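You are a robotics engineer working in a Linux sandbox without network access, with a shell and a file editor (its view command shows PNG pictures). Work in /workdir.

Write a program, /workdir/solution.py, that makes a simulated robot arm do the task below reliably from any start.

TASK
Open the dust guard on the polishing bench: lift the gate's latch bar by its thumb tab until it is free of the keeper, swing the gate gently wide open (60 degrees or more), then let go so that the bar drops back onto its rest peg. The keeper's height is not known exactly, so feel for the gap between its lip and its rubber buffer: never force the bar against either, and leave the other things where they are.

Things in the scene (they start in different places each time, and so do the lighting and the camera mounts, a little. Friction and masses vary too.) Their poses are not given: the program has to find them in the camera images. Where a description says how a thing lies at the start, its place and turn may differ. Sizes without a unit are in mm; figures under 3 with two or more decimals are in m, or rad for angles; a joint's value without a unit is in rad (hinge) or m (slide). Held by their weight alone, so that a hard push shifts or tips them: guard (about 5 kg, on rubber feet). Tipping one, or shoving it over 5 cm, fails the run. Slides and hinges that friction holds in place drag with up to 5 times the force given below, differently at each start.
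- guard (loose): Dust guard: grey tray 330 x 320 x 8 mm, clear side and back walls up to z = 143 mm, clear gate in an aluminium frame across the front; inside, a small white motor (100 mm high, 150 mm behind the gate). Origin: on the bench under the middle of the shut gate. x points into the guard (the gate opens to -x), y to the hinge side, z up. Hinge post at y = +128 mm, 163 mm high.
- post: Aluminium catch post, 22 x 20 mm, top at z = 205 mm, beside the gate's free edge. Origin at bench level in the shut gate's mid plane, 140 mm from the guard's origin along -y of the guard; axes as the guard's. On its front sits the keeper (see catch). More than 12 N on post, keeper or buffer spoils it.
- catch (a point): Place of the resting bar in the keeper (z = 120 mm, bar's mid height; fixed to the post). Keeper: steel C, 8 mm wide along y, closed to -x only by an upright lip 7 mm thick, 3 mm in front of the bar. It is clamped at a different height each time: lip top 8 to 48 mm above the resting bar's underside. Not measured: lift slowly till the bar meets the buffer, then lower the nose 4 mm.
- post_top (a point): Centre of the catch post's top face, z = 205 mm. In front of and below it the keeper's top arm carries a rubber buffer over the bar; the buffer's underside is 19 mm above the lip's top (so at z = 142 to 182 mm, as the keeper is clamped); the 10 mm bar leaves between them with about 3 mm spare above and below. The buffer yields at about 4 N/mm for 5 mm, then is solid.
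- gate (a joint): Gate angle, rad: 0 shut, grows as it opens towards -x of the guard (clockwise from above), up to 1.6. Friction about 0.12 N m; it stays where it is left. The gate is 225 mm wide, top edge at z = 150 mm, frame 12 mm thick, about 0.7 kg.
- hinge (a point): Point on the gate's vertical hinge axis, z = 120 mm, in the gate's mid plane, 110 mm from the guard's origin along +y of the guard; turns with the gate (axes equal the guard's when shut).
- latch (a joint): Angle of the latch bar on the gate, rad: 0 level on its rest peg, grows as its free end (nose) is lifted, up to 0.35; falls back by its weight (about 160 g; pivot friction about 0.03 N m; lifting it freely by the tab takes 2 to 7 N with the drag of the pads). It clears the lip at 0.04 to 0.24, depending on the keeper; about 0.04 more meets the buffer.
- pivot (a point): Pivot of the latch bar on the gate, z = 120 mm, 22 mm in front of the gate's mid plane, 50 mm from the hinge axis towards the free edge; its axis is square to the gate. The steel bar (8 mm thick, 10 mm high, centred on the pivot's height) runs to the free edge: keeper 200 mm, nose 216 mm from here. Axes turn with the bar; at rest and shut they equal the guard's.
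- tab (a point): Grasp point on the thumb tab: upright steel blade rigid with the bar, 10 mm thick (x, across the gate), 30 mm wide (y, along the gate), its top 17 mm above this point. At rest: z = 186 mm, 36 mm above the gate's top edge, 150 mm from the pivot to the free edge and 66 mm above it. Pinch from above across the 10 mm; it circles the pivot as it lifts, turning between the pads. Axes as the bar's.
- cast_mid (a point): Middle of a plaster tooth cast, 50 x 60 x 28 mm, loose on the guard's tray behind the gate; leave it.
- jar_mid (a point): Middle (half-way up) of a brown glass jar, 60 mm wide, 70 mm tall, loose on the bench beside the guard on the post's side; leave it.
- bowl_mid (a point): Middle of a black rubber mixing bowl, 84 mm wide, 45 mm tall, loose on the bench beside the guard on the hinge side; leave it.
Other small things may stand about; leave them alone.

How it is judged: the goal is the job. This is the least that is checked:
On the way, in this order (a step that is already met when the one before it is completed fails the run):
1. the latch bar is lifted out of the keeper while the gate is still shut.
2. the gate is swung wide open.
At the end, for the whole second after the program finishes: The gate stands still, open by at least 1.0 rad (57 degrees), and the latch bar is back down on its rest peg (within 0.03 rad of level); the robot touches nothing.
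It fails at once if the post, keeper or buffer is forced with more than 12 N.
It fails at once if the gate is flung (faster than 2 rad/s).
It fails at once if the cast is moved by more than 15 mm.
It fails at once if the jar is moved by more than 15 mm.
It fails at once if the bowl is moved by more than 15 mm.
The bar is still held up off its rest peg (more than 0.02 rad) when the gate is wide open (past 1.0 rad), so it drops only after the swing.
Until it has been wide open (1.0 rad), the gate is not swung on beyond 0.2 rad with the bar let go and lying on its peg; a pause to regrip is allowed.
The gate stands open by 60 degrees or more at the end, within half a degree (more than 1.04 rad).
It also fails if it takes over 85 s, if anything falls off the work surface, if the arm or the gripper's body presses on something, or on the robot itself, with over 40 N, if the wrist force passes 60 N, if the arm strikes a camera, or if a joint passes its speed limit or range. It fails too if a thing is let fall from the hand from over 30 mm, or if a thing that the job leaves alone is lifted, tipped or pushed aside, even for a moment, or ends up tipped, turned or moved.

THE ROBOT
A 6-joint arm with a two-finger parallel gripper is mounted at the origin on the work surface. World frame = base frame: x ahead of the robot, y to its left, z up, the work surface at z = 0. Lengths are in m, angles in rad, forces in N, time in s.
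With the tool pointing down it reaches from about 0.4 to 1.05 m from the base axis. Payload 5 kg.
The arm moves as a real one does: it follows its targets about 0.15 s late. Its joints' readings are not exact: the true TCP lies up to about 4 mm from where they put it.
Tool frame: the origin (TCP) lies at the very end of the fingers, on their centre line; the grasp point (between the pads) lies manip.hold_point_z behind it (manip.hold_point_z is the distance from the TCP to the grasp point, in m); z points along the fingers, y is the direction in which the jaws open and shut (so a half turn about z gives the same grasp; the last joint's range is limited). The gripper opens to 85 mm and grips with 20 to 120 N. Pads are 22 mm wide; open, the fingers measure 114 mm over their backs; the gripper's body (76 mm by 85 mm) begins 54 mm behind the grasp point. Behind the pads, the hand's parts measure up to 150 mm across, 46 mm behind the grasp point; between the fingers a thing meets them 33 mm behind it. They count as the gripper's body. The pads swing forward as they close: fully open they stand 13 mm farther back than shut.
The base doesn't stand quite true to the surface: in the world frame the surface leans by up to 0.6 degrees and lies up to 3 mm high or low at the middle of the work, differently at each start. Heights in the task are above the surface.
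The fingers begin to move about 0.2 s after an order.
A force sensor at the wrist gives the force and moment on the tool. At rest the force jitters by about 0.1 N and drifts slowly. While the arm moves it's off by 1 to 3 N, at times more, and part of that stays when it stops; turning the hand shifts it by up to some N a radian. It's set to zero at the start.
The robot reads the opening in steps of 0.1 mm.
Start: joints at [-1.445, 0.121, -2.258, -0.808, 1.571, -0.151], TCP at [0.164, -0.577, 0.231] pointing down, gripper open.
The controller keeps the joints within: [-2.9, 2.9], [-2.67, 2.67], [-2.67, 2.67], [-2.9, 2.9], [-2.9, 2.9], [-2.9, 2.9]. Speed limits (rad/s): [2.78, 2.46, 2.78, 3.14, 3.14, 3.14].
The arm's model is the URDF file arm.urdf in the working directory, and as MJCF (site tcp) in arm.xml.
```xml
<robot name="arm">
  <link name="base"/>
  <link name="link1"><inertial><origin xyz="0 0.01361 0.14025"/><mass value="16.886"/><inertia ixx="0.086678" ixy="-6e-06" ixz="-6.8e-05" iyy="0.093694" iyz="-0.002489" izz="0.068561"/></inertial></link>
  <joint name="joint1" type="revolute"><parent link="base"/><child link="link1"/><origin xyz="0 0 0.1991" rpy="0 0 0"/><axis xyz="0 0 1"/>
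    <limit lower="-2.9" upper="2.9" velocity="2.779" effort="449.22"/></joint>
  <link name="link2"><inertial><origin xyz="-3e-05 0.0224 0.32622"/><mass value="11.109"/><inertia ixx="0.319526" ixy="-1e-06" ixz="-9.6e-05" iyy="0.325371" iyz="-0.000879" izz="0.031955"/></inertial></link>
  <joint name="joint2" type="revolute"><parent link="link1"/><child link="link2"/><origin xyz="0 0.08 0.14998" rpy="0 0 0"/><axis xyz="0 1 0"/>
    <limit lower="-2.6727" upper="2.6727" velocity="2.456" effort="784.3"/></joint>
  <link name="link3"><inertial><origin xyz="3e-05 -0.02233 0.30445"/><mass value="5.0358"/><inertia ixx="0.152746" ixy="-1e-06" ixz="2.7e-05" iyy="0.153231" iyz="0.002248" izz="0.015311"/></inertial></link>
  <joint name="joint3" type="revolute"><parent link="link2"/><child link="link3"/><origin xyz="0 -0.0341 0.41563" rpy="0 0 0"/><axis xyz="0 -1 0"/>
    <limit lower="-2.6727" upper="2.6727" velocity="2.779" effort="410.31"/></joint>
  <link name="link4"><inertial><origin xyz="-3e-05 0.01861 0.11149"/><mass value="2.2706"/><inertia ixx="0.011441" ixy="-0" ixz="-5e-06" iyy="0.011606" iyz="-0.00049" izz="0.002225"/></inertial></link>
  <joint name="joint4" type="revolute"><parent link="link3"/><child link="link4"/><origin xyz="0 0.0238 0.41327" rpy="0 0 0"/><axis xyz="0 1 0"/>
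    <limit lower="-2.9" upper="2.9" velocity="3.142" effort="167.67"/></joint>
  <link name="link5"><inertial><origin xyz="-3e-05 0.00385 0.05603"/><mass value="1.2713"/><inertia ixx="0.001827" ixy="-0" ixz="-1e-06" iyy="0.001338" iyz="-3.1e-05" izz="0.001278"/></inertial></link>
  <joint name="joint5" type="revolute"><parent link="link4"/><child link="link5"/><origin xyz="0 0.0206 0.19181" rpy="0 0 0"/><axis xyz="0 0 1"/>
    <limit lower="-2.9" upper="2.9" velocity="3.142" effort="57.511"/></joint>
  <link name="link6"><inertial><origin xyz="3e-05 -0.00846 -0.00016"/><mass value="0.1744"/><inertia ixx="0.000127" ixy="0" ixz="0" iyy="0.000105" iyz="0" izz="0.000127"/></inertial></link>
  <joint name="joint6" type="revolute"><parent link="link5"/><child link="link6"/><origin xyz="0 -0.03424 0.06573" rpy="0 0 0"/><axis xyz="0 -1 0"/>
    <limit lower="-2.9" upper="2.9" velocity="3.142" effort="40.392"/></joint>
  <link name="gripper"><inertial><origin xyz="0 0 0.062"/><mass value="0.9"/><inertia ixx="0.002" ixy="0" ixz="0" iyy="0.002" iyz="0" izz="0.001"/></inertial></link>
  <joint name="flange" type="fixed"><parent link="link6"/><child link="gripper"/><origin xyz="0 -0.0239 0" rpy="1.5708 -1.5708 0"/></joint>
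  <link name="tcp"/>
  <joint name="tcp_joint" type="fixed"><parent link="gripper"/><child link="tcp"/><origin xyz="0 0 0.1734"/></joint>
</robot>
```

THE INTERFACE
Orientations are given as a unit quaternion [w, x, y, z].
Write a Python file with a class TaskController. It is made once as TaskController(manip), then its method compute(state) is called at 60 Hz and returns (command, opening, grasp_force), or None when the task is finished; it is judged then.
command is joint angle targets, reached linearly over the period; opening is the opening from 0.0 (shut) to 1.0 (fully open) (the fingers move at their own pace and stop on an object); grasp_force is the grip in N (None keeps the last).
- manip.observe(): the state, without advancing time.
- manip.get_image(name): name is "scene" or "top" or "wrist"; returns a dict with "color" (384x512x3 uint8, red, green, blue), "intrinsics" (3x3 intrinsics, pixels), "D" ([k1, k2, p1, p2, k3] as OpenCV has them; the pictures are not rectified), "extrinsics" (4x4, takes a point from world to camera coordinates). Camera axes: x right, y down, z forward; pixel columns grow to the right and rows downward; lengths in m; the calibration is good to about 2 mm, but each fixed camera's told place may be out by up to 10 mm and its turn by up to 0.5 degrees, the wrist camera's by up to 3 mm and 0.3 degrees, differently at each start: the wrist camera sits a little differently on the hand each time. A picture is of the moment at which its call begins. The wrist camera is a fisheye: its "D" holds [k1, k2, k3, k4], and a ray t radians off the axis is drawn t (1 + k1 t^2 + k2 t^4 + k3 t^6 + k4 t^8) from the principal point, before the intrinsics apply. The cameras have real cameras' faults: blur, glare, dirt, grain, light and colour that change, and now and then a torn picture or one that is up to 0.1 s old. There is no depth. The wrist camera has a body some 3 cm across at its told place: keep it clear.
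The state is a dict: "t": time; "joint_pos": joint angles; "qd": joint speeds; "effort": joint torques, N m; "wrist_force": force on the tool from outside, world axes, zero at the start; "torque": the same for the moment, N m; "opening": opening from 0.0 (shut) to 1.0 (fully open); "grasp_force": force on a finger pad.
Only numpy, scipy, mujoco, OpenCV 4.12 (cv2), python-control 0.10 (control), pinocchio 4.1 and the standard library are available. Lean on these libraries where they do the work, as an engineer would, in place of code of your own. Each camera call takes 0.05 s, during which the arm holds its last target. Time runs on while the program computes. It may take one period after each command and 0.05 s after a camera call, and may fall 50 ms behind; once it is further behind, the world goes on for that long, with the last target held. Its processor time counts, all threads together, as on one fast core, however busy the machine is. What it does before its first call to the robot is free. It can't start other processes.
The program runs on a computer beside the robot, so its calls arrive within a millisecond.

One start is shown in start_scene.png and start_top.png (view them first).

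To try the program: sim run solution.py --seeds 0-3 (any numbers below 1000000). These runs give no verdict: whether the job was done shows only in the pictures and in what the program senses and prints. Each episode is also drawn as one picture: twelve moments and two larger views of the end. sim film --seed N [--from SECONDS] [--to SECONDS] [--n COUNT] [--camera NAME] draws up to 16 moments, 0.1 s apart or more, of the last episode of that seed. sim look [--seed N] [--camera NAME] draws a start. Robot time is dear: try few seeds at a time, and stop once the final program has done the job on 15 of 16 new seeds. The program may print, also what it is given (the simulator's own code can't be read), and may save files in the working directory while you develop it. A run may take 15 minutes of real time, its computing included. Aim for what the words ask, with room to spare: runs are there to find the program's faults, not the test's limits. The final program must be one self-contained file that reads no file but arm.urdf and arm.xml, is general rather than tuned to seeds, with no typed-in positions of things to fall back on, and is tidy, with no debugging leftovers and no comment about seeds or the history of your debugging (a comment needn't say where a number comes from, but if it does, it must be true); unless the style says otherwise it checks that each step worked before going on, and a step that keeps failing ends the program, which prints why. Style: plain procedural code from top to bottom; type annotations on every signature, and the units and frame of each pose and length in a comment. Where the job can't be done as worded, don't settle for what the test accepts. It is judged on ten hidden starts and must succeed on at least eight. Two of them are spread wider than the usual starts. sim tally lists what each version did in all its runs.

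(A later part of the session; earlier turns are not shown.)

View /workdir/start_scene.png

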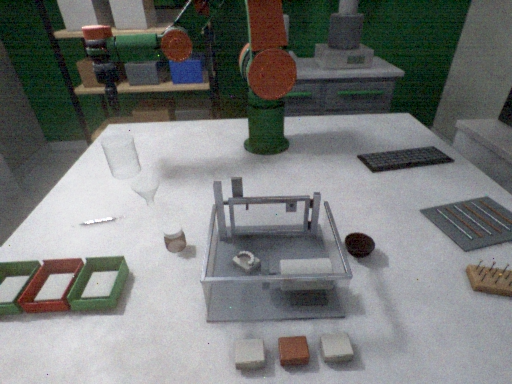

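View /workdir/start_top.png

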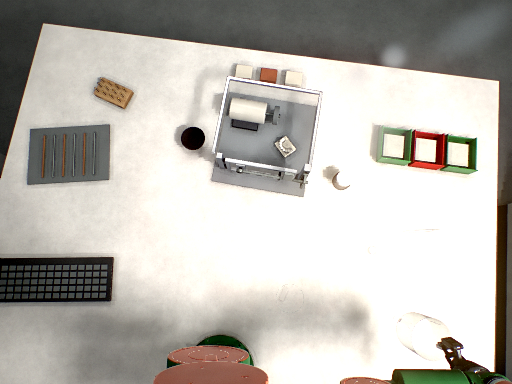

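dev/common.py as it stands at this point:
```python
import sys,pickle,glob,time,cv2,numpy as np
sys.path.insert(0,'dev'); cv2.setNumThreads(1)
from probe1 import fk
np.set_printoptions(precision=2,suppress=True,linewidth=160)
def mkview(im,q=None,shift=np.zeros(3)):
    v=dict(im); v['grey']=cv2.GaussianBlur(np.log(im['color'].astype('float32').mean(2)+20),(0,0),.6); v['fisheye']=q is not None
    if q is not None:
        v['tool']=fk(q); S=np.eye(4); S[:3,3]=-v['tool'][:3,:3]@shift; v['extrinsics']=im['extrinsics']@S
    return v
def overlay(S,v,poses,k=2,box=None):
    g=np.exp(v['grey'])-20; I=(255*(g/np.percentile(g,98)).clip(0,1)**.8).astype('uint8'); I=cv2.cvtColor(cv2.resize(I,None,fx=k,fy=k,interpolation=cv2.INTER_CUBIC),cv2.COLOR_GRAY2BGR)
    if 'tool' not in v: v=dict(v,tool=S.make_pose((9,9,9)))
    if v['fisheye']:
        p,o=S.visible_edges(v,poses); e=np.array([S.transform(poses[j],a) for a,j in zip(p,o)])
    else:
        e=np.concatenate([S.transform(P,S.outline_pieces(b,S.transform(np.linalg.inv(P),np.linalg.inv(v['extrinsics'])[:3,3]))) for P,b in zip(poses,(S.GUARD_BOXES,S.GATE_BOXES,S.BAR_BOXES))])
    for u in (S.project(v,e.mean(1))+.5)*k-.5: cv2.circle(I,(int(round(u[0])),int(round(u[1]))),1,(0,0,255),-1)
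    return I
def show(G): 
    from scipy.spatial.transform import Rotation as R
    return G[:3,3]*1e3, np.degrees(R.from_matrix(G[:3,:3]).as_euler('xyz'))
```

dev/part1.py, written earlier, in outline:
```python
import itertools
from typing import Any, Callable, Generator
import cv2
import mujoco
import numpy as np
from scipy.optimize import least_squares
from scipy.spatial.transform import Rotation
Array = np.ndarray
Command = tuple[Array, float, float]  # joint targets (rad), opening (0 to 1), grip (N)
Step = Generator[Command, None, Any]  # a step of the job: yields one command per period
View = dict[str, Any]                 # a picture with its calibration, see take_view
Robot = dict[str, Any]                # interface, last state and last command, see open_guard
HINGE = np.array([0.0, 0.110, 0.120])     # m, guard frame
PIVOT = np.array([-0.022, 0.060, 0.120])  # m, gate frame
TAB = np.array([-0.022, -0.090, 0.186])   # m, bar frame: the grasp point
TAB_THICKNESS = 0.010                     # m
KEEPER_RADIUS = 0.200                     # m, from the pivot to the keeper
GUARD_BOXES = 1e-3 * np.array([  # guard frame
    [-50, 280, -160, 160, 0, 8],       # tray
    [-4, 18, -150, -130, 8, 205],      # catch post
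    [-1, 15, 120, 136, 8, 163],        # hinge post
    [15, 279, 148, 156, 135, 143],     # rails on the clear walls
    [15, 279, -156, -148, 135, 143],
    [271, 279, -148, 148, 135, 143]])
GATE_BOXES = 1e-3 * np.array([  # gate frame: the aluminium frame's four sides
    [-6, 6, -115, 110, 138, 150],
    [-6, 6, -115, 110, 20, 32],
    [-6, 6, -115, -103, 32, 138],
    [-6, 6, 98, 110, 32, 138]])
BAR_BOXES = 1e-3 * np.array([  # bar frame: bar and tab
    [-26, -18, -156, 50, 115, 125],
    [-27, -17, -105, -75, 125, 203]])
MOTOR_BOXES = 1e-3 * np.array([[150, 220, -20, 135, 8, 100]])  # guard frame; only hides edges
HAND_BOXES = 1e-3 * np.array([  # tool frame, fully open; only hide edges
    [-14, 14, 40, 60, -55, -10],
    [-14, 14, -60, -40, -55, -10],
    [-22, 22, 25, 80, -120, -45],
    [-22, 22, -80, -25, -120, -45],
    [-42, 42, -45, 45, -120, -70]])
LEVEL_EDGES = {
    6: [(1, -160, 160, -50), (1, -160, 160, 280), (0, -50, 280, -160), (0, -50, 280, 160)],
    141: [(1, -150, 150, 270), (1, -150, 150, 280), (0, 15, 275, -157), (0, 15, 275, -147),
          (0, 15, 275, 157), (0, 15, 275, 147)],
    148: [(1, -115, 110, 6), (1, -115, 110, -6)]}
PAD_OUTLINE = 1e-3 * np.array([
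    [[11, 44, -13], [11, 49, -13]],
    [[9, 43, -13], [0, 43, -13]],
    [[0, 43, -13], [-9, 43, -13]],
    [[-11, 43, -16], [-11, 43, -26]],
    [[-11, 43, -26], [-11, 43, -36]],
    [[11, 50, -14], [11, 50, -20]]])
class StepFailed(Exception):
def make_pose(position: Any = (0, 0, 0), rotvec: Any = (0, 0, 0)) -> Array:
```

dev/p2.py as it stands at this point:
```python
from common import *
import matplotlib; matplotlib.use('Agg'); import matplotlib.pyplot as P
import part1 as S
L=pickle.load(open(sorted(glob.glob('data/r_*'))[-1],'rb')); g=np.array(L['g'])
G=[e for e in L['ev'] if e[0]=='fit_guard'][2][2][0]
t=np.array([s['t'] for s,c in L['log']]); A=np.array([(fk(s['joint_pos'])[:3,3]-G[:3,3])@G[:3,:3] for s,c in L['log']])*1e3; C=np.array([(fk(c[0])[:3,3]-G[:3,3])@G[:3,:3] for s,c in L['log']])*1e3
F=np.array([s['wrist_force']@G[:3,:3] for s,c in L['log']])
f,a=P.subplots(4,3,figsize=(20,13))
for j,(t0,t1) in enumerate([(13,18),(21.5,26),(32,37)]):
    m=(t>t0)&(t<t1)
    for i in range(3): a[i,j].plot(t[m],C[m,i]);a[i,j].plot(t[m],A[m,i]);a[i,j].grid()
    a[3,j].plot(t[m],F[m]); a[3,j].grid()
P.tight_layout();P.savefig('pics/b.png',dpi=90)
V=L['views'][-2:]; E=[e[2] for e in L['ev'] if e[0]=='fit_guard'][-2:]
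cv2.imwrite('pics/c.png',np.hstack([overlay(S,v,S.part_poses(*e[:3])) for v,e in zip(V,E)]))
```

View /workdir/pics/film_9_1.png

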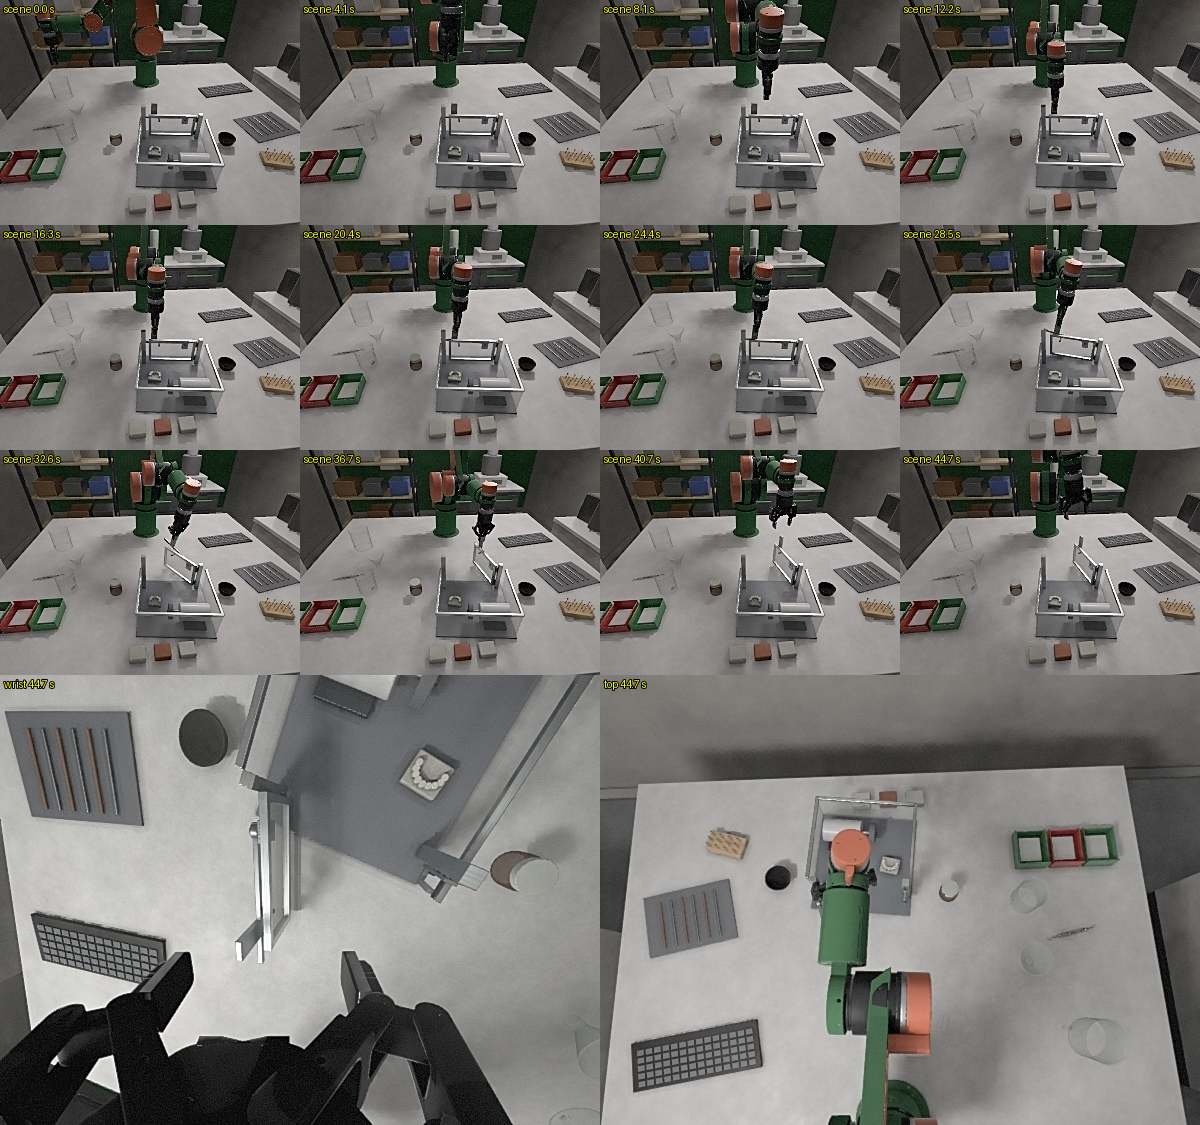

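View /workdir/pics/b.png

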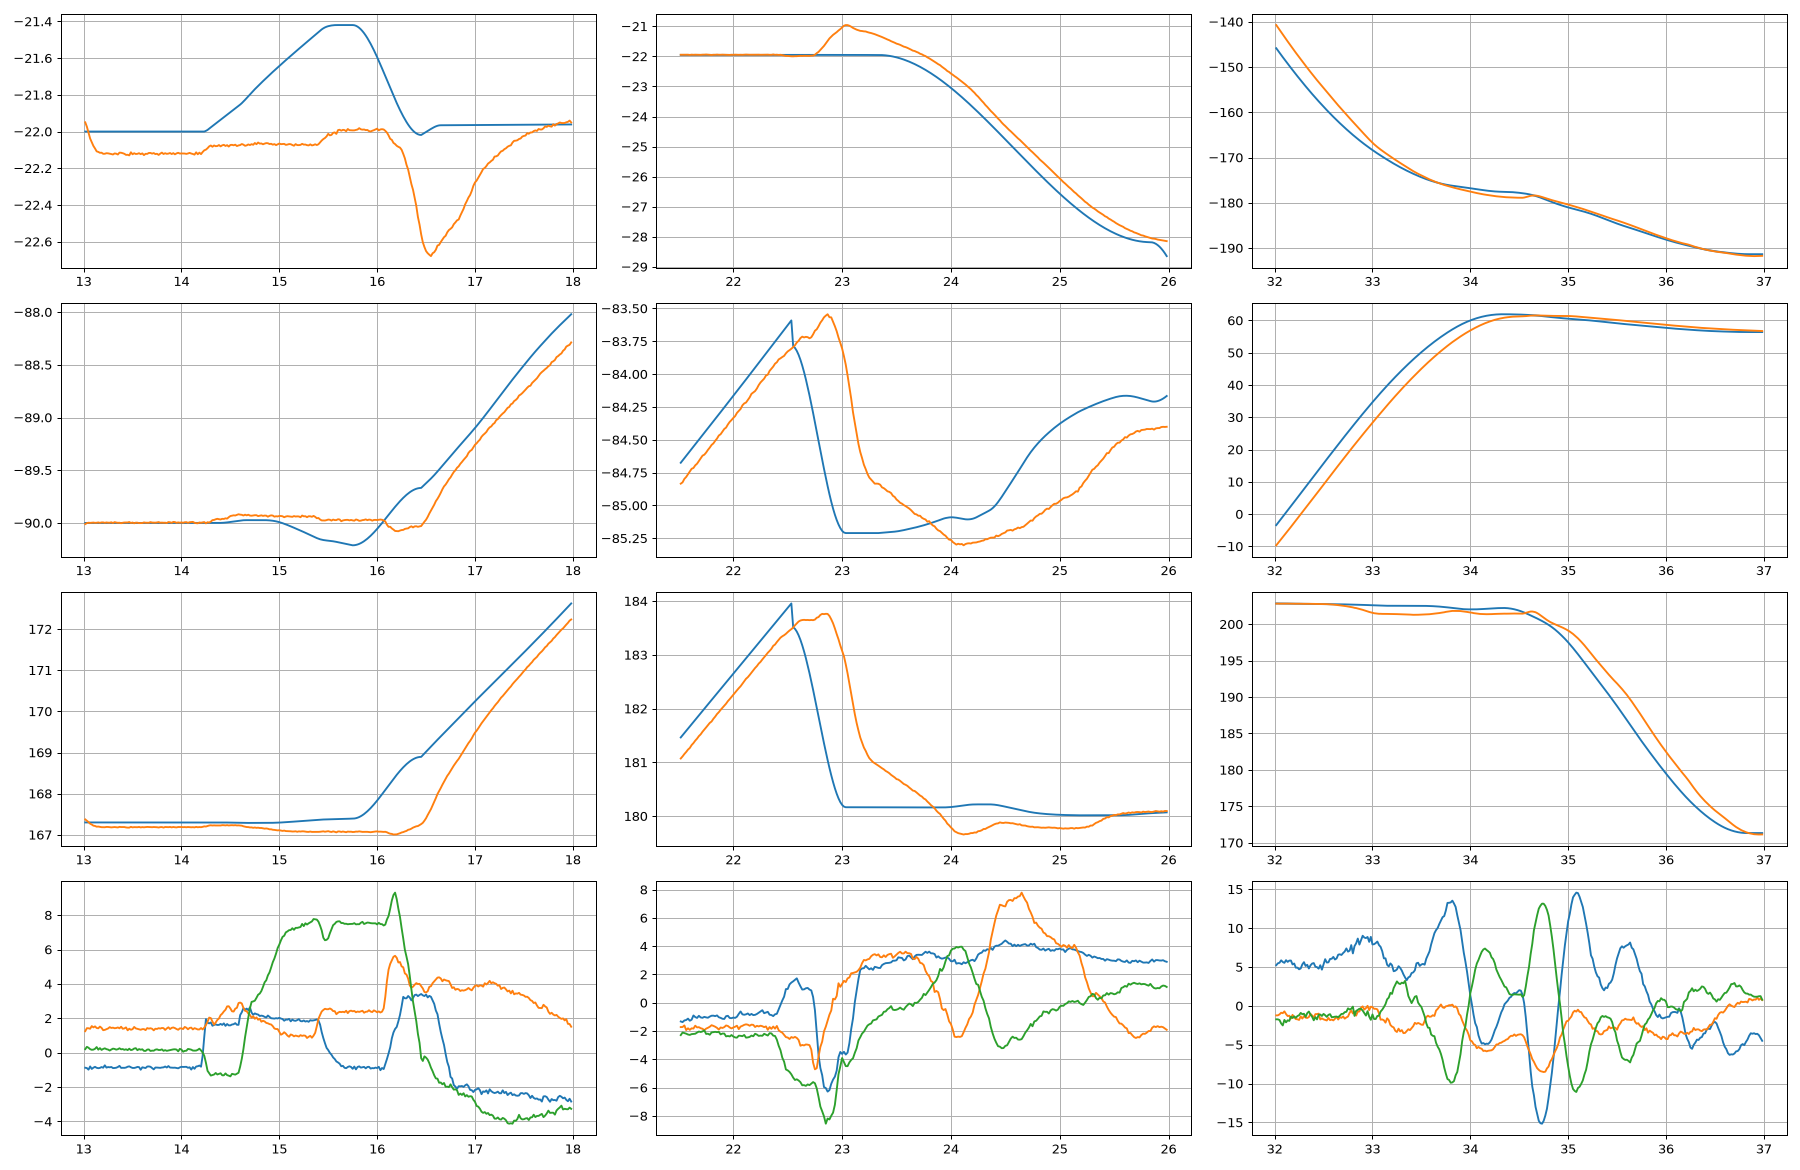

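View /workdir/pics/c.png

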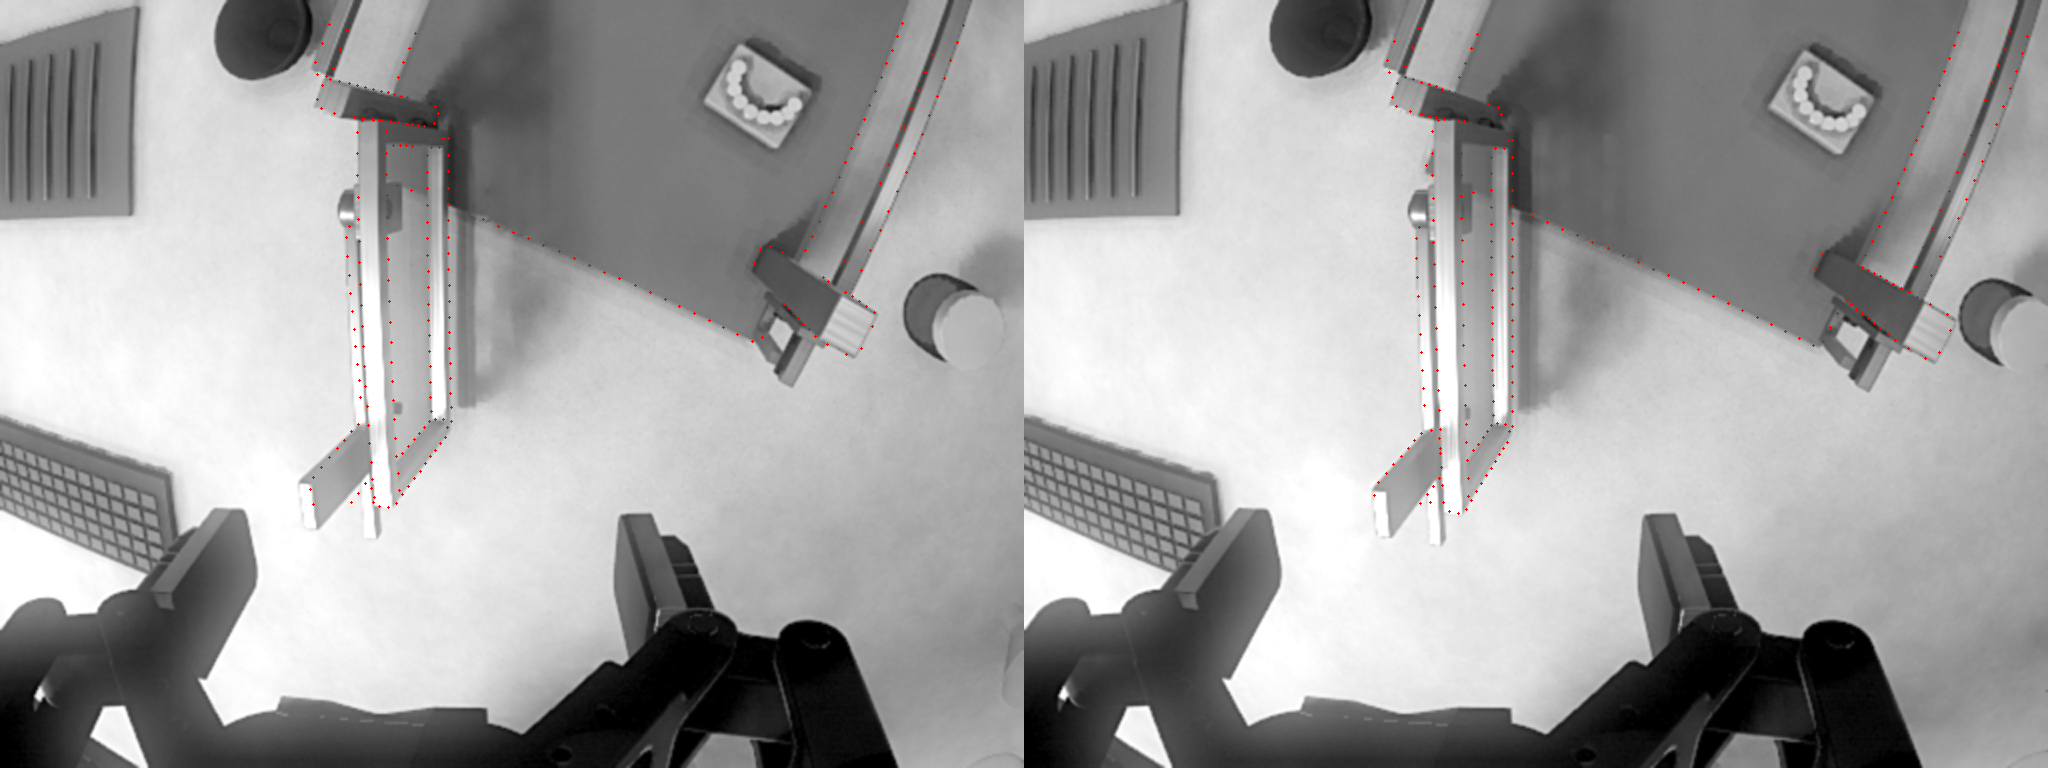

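```bash
cd /workdir; cat > dev/p3.py <<'E'
from common import *
import matplotlib; matplotlib.use('Agg'); import matplotlib.pyplot as P
import part1 as S
L=pickle.load(open(sorted(glob.glob('data/r_*'))[-1],'rb')); g=np.array(L['g'])
G=[e for e in L['ev'] if e[0]=='fit_guard'][2][2][0]
t=np.array([s['t'] for s,c in L['log']]); Q=np.array([s['joint_pos'] for s,c in L['log']]); C=np.array([c[0] for s,c in L['log']])
F=np.array([s['wrist_force']@G[:3,:3] for s,c in L['log']]);M=np.array([s['torque']@G[:3,:3] for s,c in L['log']])
m=(t>13)&(t<38)
f,a=P.subplots(4,1,figsize=(20,13))
a[0].plot(t[m],((Q-np.roll(C,8,0))*1e3)[m]);a[0].legend(list('123456'))
a[1].plot(t[m],np.gradient(C,axis=0)[m]*60);a[1].set_ylim(-.05,.05)
a[2].plot(t[m],F[m]);a[3].plot(t[m],M[m])
for x in a:x.grid()
P.tight_layout();P.savefig('pics/b.png',dpi=90)
m=(t>33.3)&(t<36); print(np.linalg.lstsq(np.c_[F[m],np.ones(m.sum())],M[m],rcond=None)[0]*1e3)
E
python dev/p3.py
```

View /workdir/pics/b.png

```text
[[  52.7  -270.67   20.32]
 [  99.21 -106.99   -0.57]
 [  24.98 -129.7    19.16]
 [-137.17 -286.34 -233.16]]
```

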